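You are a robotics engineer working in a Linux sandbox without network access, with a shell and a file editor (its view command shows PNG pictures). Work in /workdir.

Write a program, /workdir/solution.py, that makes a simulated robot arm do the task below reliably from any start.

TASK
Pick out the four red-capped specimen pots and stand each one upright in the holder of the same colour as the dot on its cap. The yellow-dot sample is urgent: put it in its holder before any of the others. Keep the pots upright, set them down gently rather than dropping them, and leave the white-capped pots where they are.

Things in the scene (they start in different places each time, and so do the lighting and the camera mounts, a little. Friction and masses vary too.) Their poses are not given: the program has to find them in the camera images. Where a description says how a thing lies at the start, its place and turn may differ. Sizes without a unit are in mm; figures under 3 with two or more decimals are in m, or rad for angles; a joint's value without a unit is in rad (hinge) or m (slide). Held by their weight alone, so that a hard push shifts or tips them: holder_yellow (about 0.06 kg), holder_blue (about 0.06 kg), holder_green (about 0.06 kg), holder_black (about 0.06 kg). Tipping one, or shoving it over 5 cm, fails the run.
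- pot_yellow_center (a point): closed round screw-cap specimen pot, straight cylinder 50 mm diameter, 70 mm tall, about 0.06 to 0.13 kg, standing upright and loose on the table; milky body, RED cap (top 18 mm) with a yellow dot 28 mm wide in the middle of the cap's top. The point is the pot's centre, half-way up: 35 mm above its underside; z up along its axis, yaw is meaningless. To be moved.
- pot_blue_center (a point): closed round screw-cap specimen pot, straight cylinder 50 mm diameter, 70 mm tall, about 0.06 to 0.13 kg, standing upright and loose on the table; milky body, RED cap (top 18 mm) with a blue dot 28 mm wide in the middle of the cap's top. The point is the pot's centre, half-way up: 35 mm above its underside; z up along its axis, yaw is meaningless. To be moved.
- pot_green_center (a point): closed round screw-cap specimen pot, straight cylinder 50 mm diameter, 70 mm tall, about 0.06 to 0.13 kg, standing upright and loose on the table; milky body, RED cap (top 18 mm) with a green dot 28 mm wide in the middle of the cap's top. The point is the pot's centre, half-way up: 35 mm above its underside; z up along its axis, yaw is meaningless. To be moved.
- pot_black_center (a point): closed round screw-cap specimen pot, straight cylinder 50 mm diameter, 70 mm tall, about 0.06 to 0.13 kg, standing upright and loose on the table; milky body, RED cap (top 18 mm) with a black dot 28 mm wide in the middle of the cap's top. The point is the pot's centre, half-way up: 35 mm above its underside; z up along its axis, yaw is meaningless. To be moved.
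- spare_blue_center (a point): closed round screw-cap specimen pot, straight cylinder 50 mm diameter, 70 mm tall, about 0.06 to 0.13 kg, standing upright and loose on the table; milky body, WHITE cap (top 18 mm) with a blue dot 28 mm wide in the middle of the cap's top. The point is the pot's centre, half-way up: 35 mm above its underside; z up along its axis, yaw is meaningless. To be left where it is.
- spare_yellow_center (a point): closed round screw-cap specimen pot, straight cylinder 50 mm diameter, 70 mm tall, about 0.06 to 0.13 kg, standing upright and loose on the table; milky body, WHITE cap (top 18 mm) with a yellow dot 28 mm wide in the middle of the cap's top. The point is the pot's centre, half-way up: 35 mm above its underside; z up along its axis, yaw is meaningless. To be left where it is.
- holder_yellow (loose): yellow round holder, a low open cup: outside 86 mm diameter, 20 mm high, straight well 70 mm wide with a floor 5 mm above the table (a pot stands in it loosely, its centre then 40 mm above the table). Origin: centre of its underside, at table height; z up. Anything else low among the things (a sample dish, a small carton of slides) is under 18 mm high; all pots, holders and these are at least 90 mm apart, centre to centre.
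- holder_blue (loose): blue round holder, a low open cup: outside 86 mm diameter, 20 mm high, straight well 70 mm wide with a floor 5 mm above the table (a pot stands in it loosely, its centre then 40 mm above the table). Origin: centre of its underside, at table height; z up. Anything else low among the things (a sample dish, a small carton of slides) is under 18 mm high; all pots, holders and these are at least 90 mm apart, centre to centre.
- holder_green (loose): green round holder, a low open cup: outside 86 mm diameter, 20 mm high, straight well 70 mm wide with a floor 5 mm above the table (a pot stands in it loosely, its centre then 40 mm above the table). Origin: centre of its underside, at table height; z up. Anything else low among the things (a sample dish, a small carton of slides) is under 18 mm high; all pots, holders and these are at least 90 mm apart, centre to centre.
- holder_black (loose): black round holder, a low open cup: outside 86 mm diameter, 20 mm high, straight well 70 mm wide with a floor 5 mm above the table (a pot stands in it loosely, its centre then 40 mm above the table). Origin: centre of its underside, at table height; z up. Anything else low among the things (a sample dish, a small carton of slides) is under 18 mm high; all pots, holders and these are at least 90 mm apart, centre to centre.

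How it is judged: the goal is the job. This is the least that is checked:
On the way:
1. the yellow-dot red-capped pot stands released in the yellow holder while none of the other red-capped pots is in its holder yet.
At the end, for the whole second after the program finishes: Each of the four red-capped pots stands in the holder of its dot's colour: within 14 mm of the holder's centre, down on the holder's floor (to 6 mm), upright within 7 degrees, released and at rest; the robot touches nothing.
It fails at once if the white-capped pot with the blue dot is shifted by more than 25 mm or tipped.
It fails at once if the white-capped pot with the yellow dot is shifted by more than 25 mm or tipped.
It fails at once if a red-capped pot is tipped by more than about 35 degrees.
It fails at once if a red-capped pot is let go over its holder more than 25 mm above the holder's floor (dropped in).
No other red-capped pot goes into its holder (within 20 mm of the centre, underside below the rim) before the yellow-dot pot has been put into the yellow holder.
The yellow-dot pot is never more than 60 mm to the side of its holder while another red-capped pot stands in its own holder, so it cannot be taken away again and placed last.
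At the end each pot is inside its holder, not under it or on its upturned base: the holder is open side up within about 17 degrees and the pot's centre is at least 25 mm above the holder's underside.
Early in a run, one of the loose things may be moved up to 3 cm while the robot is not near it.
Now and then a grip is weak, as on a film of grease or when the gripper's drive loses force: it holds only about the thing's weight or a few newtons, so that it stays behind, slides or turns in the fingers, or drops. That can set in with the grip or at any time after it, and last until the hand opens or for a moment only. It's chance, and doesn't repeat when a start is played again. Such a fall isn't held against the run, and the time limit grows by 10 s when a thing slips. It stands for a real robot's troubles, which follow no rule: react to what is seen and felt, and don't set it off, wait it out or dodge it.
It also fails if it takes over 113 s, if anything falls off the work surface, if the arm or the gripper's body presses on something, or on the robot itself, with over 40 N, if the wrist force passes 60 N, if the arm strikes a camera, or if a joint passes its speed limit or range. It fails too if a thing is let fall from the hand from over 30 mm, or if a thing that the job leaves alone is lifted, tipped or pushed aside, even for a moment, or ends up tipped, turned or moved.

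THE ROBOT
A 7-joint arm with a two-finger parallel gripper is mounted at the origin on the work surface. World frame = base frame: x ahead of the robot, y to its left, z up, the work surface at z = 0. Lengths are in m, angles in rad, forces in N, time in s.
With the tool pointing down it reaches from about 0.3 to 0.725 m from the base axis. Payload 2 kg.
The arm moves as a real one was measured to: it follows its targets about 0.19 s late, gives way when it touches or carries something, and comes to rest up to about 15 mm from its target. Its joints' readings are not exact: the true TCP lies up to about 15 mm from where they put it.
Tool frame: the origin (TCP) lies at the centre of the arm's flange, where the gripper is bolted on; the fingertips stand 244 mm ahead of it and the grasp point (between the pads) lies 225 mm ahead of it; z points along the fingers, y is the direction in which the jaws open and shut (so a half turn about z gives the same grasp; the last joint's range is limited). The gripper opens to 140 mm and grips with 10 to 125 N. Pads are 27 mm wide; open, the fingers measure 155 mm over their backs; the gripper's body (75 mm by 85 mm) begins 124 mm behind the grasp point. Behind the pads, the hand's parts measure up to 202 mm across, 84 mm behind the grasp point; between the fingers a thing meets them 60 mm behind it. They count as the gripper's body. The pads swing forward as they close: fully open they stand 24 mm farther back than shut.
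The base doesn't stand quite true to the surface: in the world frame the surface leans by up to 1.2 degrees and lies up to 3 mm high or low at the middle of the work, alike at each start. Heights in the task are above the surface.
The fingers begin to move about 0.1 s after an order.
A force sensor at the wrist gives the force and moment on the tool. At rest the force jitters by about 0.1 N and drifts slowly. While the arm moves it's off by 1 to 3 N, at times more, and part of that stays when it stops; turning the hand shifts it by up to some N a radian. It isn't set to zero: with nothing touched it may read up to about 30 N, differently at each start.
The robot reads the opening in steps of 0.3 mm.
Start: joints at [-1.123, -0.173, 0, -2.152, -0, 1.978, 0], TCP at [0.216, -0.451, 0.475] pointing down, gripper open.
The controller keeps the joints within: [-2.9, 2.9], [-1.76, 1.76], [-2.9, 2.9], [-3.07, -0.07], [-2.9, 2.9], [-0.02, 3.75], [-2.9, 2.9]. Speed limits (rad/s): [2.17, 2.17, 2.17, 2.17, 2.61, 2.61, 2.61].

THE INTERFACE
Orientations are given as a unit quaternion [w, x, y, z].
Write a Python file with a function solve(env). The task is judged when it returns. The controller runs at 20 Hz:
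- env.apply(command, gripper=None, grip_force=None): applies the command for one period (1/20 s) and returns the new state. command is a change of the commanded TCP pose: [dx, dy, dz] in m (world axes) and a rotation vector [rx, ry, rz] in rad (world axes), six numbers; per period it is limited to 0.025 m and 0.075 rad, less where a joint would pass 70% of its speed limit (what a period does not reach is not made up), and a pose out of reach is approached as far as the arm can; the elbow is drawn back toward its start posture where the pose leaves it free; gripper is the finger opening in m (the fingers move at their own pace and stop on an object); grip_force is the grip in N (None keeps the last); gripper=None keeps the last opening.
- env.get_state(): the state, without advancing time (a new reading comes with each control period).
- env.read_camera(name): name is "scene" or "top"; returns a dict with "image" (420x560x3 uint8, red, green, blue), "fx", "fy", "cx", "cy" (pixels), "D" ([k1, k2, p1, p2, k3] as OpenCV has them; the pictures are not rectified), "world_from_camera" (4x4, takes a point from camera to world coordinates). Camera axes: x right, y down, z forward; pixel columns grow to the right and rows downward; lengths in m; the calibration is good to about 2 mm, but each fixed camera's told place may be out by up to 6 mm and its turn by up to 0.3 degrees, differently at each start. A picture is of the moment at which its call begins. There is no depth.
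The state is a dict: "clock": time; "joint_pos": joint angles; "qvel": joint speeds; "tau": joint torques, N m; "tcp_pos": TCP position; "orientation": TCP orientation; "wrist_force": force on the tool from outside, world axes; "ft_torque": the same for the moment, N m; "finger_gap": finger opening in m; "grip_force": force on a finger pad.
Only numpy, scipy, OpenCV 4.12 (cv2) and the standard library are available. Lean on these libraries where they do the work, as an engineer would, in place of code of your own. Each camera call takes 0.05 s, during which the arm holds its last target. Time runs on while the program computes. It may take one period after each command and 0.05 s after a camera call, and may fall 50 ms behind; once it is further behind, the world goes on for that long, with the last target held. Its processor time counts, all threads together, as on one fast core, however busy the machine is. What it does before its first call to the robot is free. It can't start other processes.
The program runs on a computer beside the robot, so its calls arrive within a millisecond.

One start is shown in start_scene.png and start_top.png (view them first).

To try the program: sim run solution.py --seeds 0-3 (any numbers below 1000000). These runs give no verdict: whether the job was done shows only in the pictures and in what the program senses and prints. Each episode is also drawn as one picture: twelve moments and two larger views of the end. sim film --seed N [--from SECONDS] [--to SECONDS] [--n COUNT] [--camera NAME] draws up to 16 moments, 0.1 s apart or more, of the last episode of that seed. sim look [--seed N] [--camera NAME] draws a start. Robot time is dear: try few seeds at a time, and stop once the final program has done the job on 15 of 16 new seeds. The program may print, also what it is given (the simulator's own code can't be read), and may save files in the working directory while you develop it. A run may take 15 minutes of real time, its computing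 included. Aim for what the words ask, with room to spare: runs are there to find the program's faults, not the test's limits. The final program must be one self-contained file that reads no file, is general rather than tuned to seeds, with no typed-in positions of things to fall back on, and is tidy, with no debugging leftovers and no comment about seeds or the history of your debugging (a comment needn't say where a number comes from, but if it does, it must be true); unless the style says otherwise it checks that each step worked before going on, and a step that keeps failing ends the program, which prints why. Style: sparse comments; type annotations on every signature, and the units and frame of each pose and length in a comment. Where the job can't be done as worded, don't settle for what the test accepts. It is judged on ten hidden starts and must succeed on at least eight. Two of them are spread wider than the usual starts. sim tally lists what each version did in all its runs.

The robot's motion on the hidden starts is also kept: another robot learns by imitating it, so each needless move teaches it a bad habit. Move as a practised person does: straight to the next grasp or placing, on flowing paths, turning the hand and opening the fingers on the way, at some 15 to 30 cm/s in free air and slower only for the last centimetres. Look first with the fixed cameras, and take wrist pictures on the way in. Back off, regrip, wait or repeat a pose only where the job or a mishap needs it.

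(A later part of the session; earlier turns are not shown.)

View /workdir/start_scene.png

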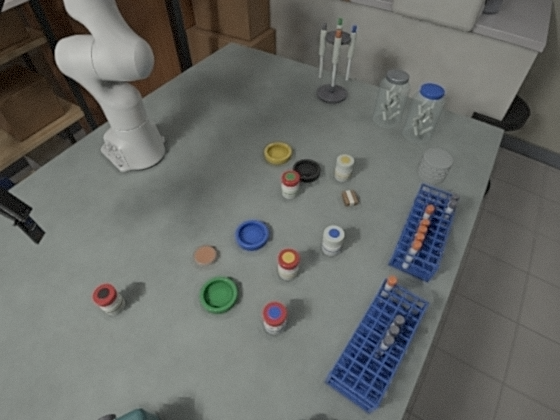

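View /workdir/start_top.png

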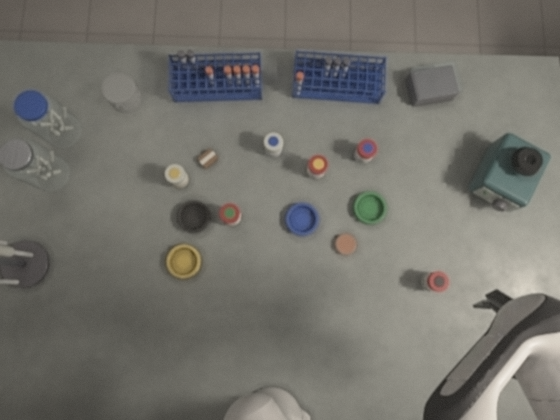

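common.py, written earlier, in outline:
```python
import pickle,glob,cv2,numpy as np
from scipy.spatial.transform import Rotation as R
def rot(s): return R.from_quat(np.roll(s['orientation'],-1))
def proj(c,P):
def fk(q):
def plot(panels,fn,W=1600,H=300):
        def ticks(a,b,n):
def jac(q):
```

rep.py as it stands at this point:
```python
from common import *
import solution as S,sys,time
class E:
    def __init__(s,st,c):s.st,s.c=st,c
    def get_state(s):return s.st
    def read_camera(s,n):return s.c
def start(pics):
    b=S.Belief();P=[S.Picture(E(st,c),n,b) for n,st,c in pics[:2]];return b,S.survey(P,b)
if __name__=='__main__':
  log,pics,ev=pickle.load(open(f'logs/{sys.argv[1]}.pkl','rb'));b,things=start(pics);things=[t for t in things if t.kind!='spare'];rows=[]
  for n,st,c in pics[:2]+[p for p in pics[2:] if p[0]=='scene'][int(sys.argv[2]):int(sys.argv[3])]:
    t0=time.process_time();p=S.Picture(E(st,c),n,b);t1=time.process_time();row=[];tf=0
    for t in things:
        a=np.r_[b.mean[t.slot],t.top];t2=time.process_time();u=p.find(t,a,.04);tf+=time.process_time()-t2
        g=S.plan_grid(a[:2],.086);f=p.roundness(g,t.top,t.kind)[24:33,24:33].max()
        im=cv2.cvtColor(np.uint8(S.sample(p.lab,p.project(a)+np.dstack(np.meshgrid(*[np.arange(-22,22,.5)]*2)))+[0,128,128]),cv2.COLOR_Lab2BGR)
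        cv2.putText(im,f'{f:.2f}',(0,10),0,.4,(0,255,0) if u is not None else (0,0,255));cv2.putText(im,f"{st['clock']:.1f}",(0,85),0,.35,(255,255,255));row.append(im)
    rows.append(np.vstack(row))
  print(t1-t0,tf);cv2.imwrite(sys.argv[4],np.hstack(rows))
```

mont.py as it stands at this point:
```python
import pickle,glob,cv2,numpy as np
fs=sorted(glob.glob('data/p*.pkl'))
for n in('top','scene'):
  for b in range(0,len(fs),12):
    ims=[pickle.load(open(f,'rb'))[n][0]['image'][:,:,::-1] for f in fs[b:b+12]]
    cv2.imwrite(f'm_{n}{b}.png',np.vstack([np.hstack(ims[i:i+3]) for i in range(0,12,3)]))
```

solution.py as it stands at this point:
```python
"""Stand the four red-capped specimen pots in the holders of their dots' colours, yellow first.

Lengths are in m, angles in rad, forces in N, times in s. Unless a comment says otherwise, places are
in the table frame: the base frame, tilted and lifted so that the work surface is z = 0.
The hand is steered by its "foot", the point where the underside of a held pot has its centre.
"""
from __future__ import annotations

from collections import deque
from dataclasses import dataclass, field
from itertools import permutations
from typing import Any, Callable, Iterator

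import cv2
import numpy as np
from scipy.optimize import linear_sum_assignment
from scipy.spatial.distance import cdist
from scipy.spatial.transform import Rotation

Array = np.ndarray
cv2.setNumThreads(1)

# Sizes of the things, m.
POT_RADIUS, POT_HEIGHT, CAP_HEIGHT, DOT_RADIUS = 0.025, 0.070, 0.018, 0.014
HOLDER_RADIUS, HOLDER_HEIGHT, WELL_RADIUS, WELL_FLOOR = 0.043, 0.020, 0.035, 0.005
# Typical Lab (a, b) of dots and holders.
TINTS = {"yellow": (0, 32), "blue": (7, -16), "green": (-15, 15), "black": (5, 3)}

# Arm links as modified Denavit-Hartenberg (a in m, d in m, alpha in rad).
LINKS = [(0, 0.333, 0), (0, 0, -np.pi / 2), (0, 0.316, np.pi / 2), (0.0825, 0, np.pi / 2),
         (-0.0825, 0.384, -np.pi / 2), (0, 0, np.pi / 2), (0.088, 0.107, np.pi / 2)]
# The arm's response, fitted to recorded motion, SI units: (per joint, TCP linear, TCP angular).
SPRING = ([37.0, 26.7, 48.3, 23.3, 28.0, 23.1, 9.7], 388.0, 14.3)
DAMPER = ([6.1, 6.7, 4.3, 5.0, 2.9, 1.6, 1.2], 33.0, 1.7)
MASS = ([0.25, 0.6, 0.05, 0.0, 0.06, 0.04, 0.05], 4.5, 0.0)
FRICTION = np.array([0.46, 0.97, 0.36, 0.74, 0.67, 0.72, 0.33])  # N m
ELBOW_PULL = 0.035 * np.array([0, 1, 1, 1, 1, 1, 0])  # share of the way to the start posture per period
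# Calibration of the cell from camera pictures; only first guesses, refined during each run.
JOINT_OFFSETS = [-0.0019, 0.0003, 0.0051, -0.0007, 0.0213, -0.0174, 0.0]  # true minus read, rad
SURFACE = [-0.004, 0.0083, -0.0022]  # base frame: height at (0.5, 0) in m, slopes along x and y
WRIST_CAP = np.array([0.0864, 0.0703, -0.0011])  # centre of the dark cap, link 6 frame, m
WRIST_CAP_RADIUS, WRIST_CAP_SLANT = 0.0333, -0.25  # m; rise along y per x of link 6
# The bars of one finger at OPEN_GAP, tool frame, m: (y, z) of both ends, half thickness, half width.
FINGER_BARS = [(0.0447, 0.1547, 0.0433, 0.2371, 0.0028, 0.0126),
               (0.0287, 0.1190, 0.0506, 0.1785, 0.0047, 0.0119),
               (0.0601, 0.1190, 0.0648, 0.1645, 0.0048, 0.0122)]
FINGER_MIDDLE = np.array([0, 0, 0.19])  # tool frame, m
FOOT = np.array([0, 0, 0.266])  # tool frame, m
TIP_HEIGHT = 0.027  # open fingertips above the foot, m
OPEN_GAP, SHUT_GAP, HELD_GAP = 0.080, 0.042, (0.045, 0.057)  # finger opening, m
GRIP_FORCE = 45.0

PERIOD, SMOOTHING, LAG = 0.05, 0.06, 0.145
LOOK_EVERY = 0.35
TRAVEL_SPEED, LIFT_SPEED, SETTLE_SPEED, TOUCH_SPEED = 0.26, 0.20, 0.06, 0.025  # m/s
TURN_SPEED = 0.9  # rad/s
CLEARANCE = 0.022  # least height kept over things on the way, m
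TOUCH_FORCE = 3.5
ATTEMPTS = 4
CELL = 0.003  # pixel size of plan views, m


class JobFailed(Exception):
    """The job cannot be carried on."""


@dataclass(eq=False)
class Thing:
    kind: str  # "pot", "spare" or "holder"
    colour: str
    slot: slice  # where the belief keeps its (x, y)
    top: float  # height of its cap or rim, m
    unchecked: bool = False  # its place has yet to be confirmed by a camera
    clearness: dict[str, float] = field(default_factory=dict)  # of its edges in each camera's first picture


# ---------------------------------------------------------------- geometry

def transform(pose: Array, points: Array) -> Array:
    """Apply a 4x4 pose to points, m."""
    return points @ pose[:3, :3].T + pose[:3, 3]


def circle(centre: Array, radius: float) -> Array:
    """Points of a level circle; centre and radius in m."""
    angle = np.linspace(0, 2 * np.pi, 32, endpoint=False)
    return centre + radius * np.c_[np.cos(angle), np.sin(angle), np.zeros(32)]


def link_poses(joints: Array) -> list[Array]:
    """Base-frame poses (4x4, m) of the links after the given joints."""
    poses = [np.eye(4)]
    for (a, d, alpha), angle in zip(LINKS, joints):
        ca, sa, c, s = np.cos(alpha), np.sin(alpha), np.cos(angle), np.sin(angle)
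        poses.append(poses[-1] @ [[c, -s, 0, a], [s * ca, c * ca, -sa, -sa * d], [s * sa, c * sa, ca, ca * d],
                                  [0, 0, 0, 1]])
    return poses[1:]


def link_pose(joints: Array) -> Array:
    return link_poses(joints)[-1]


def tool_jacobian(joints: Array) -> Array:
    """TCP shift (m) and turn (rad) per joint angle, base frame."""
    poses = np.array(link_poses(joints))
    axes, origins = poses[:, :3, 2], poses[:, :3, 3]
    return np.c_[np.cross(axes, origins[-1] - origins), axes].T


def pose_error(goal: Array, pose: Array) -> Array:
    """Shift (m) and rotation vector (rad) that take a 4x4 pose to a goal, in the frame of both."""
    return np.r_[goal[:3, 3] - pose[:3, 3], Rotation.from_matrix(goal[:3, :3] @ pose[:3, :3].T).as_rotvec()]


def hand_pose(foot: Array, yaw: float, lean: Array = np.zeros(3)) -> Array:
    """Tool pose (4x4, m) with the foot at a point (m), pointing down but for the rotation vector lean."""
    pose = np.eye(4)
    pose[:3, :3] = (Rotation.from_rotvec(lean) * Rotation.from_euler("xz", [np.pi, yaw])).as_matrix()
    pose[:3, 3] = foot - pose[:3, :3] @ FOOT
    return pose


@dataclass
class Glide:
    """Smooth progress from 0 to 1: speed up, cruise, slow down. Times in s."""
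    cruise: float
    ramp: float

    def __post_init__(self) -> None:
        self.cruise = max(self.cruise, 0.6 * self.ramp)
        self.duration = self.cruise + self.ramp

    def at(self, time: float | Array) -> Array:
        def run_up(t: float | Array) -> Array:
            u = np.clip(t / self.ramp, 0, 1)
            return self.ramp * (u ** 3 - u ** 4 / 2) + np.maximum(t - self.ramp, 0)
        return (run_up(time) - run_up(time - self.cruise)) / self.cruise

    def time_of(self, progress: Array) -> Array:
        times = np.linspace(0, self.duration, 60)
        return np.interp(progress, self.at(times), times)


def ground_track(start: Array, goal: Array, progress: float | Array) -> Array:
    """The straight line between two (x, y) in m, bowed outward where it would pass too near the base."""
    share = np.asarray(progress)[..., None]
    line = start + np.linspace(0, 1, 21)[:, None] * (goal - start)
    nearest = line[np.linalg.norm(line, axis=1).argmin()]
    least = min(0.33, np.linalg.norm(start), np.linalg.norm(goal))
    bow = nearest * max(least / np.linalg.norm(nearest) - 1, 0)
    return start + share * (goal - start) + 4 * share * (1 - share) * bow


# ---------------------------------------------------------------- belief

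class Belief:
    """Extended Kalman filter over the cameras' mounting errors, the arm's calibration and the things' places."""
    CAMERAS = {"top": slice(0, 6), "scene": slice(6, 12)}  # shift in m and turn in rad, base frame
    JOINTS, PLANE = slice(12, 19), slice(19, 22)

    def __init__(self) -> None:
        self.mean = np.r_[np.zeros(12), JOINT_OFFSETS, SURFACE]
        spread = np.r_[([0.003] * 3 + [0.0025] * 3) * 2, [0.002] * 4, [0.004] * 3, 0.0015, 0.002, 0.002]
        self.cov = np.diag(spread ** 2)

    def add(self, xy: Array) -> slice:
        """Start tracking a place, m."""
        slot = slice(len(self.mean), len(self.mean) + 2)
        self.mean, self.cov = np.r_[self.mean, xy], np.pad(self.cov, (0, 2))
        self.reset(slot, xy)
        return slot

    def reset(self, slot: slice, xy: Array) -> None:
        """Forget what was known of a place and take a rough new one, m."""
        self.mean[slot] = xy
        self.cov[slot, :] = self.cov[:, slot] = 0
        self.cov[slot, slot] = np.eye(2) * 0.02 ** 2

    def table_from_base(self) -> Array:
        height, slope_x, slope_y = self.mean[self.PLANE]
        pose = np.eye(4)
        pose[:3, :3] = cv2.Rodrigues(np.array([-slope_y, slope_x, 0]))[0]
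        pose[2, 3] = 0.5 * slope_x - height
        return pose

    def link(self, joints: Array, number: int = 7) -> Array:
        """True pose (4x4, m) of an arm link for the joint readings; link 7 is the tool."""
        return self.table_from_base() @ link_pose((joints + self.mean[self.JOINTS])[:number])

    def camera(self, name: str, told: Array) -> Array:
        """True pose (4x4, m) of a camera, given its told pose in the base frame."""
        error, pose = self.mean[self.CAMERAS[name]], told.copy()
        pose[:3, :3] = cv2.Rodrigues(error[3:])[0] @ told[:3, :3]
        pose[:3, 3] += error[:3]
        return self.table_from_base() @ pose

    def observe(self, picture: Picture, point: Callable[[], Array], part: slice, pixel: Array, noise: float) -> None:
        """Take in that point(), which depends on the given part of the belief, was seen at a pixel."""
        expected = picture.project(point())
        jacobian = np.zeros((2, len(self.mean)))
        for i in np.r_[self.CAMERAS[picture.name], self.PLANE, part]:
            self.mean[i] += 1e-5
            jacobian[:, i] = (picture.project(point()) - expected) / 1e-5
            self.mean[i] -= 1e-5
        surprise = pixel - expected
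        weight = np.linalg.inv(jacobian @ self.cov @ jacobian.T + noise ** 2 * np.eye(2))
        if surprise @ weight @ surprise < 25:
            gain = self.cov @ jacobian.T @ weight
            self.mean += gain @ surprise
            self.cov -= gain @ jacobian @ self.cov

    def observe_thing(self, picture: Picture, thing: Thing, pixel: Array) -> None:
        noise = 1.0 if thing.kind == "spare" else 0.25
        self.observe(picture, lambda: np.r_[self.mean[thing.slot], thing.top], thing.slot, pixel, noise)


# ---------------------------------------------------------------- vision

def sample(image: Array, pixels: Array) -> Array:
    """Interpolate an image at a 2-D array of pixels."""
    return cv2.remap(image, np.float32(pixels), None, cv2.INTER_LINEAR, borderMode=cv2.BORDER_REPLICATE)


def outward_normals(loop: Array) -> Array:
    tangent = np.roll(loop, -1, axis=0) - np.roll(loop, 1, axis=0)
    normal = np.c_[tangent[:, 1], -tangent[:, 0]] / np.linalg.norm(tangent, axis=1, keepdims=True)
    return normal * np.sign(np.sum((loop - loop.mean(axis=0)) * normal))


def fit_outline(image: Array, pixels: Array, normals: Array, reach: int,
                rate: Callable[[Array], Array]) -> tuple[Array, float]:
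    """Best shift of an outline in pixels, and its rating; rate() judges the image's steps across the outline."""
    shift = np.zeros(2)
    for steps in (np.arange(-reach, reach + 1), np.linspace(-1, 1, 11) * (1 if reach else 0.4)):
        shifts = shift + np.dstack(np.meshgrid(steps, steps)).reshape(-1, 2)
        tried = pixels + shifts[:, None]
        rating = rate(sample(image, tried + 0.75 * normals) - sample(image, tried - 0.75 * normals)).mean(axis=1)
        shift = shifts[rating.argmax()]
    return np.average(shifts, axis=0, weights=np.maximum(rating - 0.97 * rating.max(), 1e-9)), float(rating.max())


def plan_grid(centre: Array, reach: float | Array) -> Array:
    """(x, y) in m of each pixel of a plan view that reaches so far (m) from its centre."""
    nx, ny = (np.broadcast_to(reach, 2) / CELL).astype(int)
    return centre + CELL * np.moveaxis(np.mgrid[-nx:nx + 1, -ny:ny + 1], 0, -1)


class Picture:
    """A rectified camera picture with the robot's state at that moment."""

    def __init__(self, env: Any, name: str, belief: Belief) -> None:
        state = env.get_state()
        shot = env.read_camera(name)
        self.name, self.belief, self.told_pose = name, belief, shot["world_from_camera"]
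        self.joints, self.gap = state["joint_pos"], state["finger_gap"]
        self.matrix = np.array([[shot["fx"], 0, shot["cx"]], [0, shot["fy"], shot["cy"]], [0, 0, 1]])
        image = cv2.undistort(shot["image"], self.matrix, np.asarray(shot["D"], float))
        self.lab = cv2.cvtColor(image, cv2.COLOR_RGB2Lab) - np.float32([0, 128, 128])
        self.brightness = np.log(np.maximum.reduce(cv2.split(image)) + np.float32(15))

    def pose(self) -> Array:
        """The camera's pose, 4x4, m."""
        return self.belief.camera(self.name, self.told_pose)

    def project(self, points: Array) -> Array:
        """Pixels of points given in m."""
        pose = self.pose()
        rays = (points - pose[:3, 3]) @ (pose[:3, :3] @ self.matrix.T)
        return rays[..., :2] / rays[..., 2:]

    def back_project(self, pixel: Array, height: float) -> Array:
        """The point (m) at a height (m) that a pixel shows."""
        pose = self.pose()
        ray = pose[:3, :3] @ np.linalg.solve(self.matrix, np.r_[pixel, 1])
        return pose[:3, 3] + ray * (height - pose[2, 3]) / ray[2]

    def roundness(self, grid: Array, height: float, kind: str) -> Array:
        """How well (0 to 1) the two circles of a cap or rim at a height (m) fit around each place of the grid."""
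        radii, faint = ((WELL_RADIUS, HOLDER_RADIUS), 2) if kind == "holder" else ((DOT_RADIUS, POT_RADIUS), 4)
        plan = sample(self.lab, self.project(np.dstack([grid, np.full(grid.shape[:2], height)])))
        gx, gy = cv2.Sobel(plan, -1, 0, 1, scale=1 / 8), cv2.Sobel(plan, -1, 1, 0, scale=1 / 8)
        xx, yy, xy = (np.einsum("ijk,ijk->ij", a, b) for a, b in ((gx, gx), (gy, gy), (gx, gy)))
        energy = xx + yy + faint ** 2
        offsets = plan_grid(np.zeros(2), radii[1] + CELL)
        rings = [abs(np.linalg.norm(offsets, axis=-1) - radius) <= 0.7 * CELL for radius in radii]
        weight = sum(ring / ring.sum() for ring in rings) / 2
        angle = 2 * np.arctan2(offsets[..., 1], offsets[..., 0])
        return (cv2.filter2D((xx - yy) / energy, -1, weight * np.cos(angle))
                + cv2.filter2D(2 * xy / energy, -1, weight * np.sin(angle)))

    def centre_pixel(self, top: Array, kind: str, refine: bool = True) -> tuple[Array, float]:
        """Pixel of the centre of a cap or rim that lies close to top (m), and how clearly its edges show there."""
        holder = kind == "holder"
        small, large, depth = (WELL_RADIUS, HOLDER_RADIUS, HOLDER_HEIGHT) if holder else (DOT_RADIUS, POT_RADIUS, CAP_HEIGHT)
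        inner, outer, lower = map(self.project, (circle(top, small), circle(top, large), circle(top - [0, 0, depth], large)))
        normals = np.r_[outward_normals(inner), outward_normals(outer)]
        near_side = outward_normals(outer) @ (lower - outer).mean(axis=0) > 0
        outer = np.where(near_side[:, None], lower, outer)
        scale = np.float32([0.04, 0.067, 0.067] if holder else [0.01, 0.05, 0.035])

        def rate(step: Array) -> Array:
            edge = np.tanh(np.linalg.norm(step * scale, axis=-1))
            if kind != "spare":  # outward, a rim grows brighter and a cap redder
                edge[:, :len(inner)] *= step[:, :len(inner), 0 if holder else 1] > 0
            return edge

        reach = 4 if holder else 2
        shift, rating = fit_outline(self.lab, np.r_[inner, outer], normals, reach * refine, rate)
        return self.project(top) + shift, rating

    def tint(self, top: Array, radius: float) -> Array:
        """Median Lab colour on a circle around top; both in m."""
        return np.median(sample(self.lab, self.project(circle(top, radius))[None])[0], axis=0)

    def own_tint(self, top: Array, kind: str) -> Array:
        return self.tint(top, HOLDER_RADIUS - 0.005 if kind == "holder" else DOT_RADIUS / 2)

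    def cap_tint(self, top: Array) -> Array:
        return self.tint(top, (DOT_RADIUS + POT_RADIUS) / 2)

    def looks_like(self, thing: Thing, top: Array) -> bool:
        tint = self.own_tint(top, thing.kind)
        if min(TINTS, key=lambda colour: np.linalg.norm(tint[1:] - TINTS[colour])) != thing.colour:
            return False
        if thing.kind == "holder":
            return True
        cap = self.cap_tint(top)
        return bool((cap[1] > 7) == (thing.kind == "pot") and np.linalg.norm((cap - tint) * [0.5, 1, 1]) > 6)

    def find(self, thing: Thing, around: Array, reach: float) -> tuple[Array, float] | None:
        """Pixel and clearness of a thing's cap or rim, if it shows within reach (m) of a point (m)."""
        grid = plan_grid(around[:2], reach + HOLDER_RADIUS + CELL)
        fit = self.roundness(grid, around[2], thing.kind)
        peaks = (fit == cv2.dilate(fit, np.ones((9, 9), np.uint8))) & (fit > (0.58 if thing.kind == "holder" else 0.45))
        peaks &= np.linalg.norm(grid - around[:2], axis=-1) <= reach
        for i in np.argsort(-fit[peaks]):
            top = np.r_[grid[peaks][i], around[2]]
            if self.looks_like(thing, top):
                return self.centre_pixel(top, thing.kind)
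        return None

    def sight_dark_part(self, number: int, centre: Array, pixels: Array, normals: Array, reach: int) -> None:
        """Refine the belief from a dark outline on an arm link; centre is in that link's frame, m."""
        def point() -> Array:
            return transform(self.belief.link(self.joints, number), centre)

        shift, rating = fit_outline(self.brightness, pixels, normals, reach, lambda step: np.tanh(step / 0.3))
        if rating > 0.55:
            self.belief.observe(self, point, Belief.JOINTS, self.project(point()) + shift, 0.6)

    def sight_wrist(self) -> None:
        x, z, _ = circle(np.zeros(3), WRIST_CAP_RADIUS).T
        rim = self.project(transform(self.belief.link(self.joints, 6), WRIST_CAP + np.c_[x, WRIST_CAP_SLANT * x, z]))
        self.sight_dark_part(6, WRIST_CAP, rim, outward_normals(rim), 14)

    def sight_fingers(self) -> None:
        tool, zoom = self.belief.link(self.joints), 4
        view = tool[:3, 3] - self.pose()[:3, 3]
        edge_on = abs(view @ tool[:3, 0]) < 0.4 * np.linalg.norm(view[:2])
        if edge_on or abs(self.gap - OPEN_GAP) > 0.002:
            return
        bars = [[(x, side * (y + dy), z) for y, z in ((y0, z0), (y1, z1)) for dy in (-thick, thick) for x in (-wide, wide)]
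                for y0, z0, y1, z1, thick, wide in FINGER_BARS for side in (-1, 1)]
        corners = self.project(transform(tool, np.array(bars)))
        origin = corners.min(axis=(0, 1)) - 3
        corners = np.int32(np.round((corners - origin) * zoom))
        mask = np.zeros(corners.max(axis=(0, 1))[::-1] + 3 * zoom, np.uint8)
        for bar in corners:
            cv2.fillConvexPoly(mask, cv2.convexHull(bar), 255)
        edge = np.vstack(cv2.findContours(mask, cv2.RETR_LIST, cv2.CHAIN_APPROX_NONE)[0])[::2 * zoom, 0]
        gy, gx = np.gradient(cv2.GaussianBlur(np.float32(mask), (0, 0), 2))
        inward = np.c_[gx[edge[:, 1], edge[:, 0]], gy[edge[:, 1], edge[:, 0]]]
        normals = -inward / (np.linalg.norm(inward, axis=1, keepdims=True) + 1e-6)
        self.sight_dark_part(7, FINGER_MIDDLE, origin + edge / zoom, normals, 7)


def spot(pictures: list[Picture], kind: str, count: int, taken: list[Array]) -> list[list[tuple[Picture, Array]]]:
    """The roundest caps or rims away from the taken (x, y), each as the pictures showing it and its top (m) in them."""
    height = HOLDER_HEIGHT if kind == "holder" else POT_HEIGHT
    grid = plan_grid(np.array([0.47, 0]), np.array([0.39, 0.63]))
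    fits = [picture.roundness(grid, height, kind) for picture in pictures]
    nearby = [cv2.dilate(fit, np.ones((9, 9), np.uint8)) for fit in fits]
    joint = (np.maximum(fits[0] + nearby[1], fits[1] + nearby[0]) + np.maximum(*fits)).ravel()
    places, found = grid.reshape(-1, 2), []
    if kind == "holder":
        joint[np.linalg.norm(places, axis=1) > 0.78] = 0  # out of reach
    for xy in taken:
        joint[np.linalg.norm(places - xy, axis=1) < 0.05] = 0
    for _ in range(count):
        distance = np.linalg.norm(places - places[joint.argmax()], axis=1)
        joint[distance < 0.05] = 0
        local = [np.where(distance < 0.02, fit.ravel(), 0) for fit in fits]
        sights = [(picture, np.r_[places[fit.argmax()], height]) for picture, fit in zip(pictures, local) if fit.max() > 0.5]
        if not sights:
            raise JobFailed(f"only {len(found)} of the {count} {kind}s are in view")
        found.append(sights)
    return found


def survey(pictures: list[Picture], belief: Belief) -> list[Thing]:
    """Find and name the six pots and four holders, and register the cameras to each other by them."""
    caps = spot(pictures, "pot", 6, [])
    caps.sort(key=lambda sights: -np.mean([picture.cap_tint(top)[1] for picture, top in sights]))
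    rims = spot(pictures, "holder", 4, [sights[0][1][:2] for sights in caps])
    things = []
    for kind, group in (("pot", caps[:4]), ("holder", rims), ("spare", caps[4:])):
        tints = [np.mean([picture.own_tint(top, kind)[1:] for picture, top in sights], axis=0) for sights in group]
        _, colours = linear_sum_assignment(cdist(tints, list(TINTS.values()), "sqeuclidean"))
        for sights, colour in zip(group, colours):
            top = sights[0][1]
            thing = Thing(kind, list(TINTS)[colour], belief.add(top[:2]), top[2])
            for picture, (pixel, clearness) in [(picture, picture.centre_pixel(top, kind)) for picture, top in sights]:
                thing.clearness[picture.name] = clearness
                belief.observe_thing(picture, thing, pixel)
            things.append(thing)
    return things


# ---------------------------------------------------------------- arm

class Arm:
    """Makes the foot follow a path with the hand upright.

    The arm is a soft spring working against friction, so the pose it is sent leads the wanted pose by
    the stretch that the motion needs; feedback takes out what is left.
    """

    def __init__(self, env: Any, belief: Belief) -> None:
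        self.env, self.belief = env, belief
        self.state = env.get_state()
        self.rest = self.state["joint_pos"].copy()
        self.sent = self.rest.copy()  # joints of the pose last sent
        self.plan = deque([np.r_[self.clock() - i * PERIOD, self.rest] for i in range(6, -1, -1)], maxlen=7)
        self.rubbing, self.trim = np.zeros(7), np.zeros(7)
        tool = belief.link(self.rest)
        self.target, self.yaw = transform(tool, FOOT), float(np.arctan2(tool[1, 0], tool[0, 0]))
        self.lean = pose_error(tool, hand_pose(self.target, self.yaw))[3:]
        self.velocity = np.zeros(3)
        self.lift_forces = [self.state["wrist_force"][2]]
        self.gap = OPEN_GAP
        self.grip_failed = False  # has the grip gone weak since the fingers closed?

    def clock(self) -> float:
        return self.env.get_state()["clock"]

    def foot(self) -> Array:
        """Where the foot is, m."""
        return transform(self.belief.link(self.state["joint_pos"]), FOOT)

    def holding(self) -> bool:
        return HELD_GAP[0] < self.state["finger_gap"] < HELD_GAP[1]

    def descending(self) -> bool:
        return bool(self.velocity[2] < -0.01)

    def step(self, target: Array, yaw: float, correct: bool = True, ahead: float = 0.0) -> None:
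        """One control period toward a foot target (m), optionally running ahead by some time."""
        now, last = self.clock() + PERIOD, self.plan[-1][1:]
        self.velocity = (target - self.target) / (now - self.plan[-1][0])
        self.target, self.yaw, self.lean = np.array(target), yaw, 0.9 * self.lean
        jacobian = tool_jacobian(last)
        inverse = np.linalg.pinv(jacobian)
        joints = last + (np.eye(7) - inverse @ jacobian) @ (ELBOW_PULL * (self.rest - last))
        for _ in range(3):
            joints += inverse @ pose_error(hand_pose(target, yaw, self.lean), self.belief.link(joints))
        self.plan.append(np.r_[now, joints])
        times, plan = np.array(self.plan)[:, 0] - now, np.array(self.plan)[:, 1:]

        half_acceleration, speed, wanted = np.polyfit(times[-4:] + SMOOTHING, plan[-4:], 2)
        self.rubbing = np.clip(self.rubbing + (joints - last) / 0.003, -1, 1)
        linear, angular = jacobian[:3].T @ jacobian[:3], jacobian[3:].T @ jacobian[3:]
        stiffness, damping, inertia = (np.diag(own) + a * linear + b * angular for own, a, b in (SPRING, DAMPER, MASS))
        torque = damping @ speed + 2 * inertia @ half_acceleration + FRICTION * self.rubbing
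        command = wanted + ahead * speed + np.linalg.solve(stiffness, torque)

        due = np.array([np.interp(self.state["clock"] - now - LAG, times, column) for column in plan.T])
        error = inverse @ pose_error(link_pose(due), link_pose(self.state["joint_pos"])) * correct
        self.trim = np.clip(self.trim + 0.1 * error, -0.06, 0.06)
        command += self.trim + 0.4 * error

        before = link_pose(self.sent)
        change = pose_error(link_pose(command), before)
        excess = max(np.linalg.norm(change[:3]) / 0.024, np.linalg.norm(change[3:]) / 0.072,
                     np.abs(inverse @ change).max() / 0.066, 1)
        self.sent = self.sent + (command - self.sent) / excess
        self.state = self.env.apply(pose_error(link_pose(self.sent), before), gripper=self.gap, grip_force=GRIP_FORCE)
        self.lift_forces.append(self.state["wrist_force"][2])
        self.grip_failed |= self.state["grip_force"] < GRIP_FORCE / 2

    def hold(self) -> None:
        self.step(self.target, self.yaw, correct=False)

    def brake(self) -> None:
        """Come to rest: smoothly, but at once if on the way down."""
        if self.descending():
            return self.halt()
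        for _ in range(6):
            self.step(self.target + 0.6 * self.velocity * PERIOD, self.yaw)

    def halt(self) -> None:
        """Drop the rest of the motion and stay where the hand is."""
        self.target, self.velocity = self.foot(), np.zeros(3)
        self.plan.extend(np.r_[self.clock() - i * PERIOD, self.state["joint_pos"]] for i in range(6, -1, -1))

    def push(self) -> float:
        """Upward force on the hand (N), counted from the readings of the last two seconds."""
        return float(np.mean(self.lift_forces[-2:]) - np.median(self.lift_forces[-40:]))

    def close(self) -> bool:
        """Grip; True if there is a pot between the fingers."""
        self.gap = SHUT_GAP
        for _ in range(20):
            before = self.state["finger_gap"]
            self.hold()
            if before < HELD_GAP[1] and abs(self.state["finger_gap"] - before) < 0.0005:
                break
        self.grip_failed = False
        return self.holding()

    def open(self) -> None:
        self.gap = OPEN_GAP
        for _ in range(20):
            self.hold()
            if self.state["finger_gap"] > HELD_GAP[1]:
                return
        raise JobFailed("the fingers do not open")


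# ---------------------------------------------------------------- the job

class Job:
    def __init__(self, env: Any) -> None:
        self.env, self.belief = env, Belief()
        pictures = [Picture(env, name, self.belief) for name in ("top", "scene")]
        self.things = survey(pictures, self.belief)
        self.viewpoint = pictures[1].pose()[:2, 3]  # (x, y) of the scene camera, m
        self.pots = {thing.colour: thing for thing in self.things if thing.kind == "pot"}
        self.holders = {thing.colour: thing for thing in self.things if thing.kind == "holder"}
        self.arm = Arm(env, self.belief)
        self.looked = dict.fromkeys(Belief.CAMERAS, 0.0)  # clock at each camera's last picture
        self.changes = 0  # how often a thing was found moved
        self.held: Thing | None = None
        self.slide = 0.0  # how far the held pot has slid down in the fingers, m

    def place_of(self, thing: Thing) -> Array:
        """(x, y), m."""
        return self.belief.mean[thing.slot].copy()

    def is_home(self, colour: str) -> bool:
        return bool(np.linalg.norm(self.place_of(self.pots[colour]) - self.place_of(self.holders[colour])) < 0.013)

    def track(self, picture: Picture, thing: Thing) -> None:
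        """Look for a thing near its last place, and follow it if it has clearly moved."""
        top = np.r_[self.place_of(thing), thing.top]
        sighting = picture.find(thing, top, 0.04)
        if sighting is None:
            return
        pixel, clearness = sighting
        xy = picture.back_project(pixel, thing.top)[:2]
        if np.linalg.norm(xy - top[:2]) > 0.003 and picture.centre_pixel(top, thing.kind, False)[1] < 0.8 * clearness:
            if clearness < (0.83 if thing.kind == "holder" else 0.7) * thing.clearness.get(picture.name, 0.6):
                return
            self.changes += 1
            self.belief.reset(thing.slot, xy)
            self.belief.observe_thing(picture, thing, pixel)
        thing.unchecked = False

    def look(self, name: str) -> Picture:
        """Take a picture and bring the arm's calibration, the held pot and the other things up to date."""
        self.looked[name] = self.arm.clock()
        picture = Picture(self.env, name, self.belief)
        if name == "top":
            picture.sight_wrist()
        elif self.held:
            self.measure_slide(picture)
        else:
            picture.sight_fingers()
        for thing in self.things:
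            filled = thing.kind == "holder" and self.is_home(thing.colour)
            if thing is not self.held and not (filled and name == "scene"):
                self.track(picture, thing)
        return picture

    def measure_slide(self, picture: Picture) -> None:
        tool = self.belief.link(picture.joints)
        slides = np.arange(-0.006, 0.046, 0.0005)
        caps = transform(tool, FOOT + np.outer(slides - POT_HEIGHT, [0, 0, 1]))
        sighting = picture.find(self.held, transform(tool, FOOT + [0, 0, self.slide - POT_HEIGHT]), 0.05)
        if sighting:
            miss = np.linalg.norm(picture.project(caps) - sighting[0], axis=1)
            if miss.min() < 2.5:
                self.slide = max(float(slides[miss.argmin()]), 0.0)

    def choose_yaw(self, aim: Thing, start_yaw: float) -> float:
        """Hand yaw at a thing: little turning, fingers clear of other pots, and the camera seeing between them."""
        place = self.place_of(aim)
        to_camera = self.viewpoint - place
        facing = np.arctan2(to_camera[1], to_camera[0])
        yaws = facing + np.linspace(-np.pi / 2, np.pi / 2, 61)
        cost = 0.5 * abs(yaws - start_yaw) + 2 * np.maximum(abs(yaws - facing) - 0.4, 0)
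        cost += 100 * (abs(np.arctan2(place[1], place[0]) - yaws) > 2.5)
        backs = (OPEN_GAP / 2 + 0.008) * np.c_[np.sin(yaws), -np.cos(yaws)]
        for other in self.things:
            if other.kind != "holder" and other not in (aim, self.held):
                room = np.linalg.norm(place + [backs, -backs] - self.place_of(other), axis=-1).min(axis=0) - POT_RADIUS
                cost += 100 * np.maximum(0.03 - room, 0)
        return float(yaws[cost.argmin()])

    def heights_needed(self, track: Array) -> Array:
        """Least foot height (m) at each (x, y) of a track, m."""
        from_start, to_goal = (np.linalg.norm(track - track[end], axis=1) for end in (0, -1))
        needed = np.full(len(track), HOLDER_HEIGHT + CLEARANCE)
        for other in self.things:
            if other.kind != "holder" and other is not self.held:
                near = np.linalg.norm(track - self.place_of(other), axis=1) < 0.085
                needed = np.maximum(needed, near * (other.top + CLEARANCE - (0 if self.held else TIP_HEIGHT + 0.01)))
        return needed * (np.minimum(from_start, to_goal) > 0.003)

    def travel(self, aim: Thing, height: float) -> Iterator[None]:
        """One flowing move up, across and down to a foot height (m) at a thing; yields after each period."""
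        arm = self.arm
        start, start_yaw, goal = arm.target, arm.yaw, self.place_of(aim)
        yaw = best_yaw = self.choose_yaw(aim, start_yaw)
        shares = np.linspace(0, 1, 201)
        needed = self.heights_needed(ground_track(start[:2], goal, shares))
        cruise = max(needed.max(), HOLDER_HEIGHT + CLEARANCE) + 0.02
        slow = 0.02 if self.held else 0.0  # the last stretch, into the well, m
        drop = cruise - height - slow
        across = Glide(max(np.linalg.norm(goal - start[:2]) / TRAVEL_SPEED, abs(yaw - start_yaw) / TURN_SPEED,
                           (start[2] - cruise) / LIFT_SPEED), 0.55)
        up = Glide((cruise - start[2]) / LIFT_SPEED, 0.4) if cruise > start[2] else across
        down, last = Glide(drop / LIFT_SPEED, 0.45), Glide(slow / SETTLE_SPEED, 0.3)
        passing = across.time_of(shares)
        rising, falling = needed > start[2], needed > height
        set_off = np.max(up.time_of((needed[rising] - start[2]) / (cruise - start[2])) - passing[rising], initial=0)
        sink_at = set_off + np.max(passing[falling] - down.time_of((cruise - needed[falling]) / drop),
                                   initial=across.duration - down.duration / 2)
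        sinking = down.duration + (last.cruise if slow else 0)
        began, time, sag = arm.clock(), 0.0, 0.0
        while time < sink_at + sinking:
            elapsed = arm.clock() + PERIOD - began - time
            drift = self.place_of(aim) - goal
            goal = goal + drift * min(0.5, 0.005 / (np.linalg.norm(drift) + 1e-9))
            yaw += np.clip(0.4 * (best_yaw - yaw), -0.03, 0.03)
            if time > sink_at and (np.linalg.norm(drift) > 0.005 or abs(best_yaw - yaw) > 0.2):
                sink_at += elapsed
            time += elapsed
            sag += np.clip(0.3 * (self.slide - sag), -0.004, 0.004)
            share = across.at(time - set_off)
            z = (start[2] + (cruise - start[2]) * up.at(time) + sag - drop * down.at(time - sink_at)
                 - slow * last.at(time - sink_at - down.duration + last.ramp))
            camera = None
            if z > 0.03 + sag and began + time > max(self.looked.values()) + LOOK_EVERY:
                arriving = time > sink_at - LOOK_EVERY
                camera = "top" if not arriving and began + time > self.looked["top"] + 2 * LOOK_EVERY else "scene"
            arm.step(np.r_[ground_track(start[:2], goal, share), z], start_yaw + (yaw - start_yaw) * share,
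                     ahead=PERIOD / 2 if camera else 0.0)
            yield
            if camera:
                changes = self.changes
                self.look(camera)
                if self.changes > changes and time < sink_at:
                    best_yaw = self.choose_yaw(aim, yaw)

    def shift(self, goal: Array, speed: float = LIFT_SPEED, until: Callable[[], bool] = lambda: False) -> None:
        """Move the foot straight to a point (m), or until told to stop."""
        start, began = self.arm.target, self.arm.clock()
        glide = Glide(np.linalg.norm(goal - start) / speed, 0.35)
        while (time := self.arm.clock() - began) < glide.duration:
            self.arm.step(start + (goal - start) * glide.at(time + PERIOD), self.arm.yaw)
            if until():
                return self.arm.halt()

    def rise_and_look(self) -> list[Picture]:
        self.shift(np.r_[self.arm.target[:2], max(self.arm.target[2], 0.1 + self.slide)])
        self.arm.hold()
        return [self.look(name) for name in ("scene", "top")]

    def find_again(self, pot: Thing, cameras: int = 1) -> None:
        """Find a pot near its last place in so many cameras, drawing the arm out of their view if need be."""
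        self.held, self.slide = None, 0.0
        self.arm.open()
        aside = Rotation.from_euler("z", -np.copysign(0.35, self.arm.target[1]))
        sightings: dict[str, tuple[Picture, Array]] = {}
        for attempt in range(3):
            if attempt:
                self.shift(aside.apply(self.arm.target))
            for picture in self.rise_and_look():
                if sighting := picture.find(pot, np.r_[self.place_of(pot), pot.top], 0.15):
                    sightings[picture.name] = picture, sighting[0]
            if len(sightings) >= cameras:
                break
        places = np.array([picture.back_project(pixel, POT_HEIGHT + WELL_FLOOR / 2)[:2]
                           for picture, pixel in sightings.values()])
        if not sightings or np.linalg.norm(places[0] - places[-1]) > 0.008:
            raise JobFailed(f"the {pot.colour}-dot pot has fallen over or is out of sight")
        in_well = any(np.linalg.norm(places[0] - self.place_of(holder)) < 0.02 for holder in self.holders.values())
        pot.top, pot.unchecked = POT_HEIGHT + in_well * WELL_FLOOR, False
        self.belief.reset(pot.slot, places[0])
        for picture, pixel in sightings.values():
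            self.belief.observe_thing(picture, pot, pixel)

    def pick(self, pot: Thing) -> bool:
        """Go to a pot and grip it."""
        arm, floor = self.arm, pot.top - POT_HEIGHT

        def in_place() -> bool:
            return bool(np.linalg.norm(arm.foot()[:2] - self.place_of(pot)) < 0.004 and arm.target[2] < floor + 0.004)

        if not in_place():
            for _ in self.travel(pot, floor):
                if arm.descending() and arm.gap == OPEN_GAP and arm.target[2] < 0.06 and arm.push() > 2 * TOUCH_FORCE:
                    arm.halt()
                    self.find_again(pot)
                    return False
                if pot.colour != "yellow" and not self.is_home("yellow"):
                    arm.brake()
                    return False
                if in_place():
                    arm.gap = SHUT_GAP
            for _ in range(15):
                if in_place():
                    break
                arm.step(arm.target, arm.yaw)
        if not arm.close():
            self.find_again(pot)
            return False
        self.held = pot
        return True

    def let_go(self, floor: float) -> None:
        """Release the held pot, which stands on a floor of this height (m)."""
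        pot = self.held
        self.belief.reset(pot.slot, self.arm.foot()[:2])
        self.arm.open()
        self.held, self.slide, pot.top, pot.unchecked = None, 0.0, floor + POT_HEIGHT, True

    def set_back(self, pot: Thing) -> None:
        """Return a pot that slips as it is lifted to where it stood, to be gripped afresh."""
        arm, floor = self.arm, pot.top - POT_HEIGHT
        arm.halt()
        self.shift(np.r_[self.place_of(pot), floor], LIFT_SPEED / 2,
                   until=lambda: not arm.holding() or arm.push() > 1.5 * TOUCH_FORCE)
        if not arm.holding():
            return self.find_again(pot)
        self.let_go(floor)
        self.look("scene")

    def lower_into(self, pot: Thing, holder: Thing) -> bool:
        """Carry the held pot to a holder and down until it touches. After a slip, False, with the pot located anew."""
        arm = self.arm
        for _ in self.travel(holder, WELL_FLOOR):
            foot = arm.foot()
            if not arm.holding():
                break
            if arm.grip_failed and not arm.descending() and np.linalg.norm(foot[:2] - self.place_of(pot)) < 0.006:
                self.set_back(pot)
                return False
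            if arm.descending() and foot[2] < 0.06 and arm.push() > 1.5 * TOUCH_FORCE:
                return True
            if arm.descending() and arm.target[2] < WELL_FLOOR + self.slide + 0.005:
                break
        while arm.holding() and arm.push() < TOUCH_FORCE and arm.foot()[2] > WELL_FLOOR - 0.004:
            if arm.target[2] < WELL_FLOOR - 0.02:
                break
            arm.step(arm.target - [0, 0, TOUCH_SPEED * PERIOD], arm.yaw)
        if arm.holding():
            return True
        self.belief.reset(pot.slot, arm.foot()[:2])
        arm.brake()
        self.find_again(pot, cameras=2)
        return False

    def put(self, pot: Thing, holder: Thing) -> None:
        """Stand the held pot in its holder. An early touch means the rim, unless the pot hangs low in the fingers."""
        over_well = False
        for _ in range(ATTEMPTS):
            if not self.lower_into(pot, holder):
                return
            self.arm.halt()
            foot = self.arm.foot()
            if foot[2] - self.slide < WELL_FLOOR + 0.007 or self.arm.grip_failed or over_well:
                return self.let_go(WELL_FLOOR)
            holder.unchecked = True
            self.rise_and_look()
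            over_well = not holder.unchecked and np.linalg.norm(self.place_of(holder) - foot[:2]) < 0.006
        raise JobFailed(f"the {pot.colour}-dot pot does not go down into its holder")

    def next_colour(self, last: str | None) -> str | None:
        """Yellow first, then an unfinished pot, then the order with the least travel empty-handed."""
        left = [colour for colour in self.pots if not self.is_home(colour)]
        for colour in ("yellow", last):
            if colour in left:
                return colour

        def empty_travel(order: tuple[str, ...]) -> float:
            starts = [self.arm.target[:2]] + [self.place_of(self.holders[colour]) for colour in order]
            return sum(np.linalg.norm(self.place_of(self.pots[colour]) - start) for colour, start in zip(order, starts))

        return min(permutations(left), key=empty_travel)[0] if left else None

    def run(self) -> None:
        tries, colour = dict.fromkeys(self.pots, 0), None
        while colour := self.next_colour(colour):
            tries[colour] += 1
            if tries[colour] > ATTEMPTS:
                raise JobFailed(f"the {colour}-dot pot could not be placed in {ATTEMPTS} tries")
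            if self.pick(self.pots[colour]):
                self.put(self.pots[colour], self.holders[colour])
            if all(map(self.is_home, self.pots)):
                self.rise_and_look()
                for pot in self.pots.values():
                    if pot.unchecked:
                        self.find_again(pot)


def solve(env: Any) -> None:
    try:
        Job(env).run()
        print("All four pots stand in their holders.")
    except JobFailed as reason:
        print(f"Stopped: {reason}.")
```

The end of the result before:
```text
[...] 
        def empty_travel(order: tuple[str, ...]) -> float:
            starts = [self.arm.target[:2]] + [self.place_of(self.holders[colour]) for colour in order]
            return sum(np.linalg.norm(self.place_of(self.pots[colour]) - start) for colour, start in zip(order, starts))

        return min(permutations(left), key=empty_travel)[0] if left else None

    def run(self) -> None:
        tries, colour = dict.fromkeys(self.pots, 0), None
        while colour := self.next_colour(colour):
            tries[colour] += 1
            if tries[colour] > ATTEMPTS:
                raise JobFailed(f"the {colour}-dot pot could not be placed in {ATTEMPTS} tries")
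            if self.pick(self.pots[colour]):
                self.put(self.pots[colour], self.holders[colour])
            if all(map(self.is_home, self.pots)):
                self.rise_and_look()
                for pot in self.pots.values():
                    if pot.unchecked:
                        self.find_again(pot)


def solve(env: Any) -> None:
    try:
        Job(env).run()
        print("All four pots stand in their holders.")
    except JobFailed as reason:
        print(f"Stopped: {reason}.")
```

```bash
cd /workdir; python3 - <<'E'
s=open('solution.py').read()
def rep(a,b):
    global s
    assert a in s,a
    s=s.replace(a,b)
rep('''def ground_track(''','''class Hop:
    """Timing of a move up, across and down, the three overlapping as far as the things on the way allow."""

    def __init__(self, start: float, end: float, needed: Array, crossing: float, slow: float) -> None:
        """Foot heights (m) at the start, at the end and needed along the way; least time to cross; slow last drop (m)."""
        self.start, self.slow = start, slow
        self.cruise = max(needed.max(), HOLDER_HEIGHT + CLEARANCE) + 0.02
        lift, self.drop = self.cruise - start, self.cruise - end - slow
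        self.across = Glide(max(crossing, -lift / LIFT_SPEED), 0.55)
        self.up = Glide(lift / LIFT_SPEED, 0.4) if lift > 0 else self.across
        self.down, self.last = Glide(self.drop / LIFT_SPEED, 0.45), Glide(slow / SETTLE_SPEED, 0.3)
        passing = self.across.time_of(np.linspace(0, 1, len(needed)))
        rising, falling = needed > start, needed > end
        self.set_off = np.max(self.up.time_of((needed[rising] - start) / lift) - passing[rising], initial=0)
        waits = passing[falling] - self.down.time_of((self.cruise - needed[falling]) / self.drop)
        self.sink_at = self.set_off + np.max(waits, initial=self.across.duration - self.down.duration / 2)

    def is_over(self, time: float) -> bool:
        return time >= self.sink_at + self.down.duration + (self.last.cruise if self.slow else 0)

    def at(self, time: float) -> tuple[float, float]:
        """Share of the way across, and the foot's height in m."""
        sinking = time - self.sink_at
        height = (self.start + (self.cruise - self.start) * self.up.at(time) - self.drop * self.down.at(sinking)
                  - self.slow * self.last.at(sinking - self.down.duration + self.last.ramp))
        return float(self.across.at(time - self.set_off)), float(height)


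def ground_track(''')
a=s.index("    def travel(self");b=s.index("    def shift(self")
s=s[:a]+'''    def camera_due(self, arriving: bool) -> str | None:
        """The camera to read after the coming period, if any; the scene camera has the view of an arrival."""
        now = self.arm.clock() + PERIOD
        if now < max(self.looked.values()) + LOOK_EVERY:
            return None
        return "top" if not arriving and now > self.looked["top"] + 2 * LOOK_EVERY else "scene"

    def travel(self, aim: Thing, height: float) -> Iterator[None]:
        """One flowing move to a foot height (m) at a thing, following it if it is moved; yields after each period."""
        arm = self.arm
        start, start_yaw, goal = arm.target, arm.yaw, self.place_of(aim)
        yaw = best_yaw = self.choose_yaw(aim, start_yaw)
        needed = self.heights_needed(ground_track(start[:2], goal, np.linspace(0, 1, 201)))
        crossing = max(np.linalg.norm(goal - start[:2]) / TRAVEL_SPEED, abs(yaw - start_yaw) / TURN_SPEED)
        hop = Hop(start[2], height, needed, crossing, slow=HOLDER_HEIGHT if self.held else 0.0)
        began, time, sag = arm.clock(), 0.0, 0.0
        while not hop.is_over(time):
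            elapsed = arm.clock() + PERIOD - began - time
            drift = self.place_of(aim) - goal
            goal = goal + drift * min(0.5, 0.005 / (np.linalg.norm(drift) + 1e-9))
            yaw += np.clip(0.4 * (best_yaw - yaw), -0.03, 0.03)
            sag += np.clip(0.3 * (self.slide - sag), -0.004, 0.004)
            if time > hop.sink_at and (np.linalg.norm(drift) > 0.005 or abs(best_yaw - yaw) > 0.2):
                hop.sink_at += elapsed
            time += elapsed
            share, z = hop.at(time)
            camera = self.camera_due(arriving=time > hop.sink_at - LOOK_EVERY) if z > 0.03 else None
            arm.step(np.r_[ground_track(start[:2], goal, share), z + sag], start_yaw + (yaw - start_yaw) * share,
                     ahead=PERIOD / 2 if camera else 0.0)  # the arm gets no command while a picture is taken
            yield
            if camera:
                changes = self.changes
                self.look(camera)
                if self.changes > changes and time < hop.sink_at:
                    best_yaw = self.choose_yaw(aim, yaw)

'''+s[b:]
rep('''                needed = np.maximum(needed, near * (other.top + CLEARANCE - (0 if self.held else TIP_HEIGHT + 0.01)))''','''                over = CLEARANCE if self.held else TIP_CLEARANCE - TIP_HEIGHT
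                needed = np.maximum(needed, near * (other.top + over))''')
rep("CLEARANCE = 0.022  # least height kept over things on the way, m","CLEARANCE, TIP_CLEARANCE = 0.022, 0.012  # least height of a held pot and of the fingertips over things, m")
rep("TOUCH_FORCE = 3.5","TOUCH_FORCE, BUMP_FORCE = 3.5, 7.0  # N, when creeping and when moving")
rep("1.5 * TOUCH_FORCE","BUMP_FORCE");rep("2 * TOUCH_FORCE","BUMP_FORCE")
rep("# The arm's response, fitted to recorded motion, SI units","# Approximate model of the arm's response, SI units")
rep("GRIP_FORCE = 45.0","GRIP_FORCE = 45.0  # N")
rep("PERIOD, SMOOTHING, LAG = 0.05, 0.06, 0.145\nLOOK_EVERY = 0.35","PERIOD, LOOK_EVERY = 0.05, 0.35  # s\nSMOOTHING, LAG = 0.06, 0.145  # s by which the smoothed plan and the hand trail the target")
rep('''def link_pose(joints: Array) -> Array:
''','''def link_pose(joints: Array) -> Array:
    """Base-frame pose (4x4, m) of the link after the last given joint."""
''')
rep('''    def table_from_base(self) -> Array:
''','''    def table_from_base(self) -> Array:
        """The base's pose in the table frame, 4x4, m."""
''')
rep('''        small, large, depth = (WELL_RADIUS, HOLDER_RADIUS, HOLDER_HEIGHT) if holder else (DOT_RADIUS, POT_RADIUS, CAP_HEIGHT)
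        inner, outer, lower = map(self.project, (circle(top, small), circle(top, large), circle(top - [0, 0, depth], large)))
''','''        small, large = (WELL_RADIUS, HOLDER_RADIUS) if holder else (DOT_RADIUS, POT_RADIUS)
        inner, outer = self.project(circle(top, small)), self.project(circle(top, large))
        lower = self.project(circle(top - [0, 0, HOLDER_HEIGHT if holder else CAP_HEIGHT], large))
''')
rep('''        if not arm.close():
''','''        if np.linalg.norm(arm.foot() - arm.target) > 0.01 or not arm.close():
''')
rep('''        while arm.holding() and arm.push() < TOUCH_FORCE and arm.foot()[2] > WELL_FLOOR - 0.004:
            if arm.target[2] < WELL_FLOOR - 0.02:
                break
''','''        while (arm.holding() and arm.push() < TOUCH_FORCE
               and arm.foot()[2] > WELL_FLOOR - 0.004 and arm.target[2] > WELL_FLOOR - 0.02):
''')
rep('''        bars = [[(x, side * (y + dy), z) for y, z in ((y0, z0), (y1, z1)) for dy in (-thick, thick) for x in (-wide, wide)]
''','''        bars = [[(x, side * (y + dy), z)
                 for y, z in ((y0, z0), (y1, z1)) for dy in (-thick, thick) for x in (-wide, wide)]
''')
rep('''for picture, fit in zip(pictures, local) if fit.max() > 0.5]''','''
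                  for picture, fit in zip(pictures, local) if fit.max() > 0.5]''')
rep("height]) \n","height])\n")
open('solution.py','w').write(s)
E
awk 'length>120{print FILENAME": "FNR}' solution.py
python3 - <<'E'
from common import *
P=[];C=[]
for f in glob.glob('logs/*.pkl'):
    log,_,ev=pickle.load(open(f,'rb'))
    if any('INJECT' in e or 'BLIND' in e for e in ev) or '2749' in f:continue
    F=np.array([l['wrist_force'][2] for l in log])
    for i in range(5,len(log)):
        z=log[i]['foot'][2]
        if log[i]['target'][2]<log[i-1]['target'][2]-1e-4:
            p=F[i-1:i+1].mean()-np.median(F[max(0,i-39):i+1])
            if .016<z<.06:P.append(p)
            elif .009<z<.016 and log[i]['grip_force']>20:C.append(p)
print(len(P),np.sort(P)[-6:],len(C),np.sort(C)[-6:])
E
cat > st2.py <<'E'
from rep import *
bad=0;n=0
for f in sorted(glob.glob('data/p*.pkl')):
    d=pickle.load(open(f,'rb'));pics=[(n_,d['state'],d[n_][0]) for n_ in('top','scene')];b,things=start(pics);ref={(t.kind,t.colour):b.mean[t.slot] for t in things}
    for t in things[int(f[6:8])%3::3]:
      for k in(0,1):
        c=dict(pics[k][2]);im=c['image'].copy();u=proj(c,np.r_[b.mean[t.slot],t.top])[0];cv2.circle(im,tuple(u.astype(int).tolist()),45,(150,150,150),-1);c['image']=im
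        p=list(pics);p[k]=(p[k][0],p[k][1],c);n+=1
        try:
            b2,th=start(p);e=max(np.linalg.norm(ref.get((x.kind,x.colour),9)-b2.mean[x.slot]) for x in th)
        except S.JobFailed as ex:e=-1
        if e<0 or e>.006:bad+=1;print(f[5:8],t.kind,t.colour,k,round(e,3))
print(bad,n)
E
python3 st2.py
```

```text
solution.py: 150
718 [1.8105 1.8798 1.9447 1.9842 2.0425 2.4001] 165 [0.4905 0.5172 0.5209 0.5924 0.6645 4.7547]
p00 pot yellow 0 12.366
p00 pot blue 0 0.511
p00 pot blue 1 0.511
p00 holder green 0 0.423
p00 holder green 1 0.423
p00 spare yellow 0 12.367
p02 holder blue 1 0.58
p05 pot black 0 -1
p07 pot black 1 0.594
p07 holder black 0 0.595
p07 holder black 1 0.595
p09 pot blue 0 0.724
p09 pot green 0 0.723
p09 holder green 0 0.177
p11 holder green 1 0.237
p12 pot blue 0 0.629
p12 holder green 0 0.506
p12 holder green 1 0.505
p13 pot blue 0 -1
p15 holder green 0 0.025
p16 pot blue 0 0.296
p18 holder black 0 0.219
p18 holder black 1 0.219
p19 holder black 0 0.359
p19 holder black 1 0.36
p20 holder green 0 0.7
p22 holder black 0 0.175
p22 holder black 1 0.175
p23 holder blue 1 0.38
29 160
```

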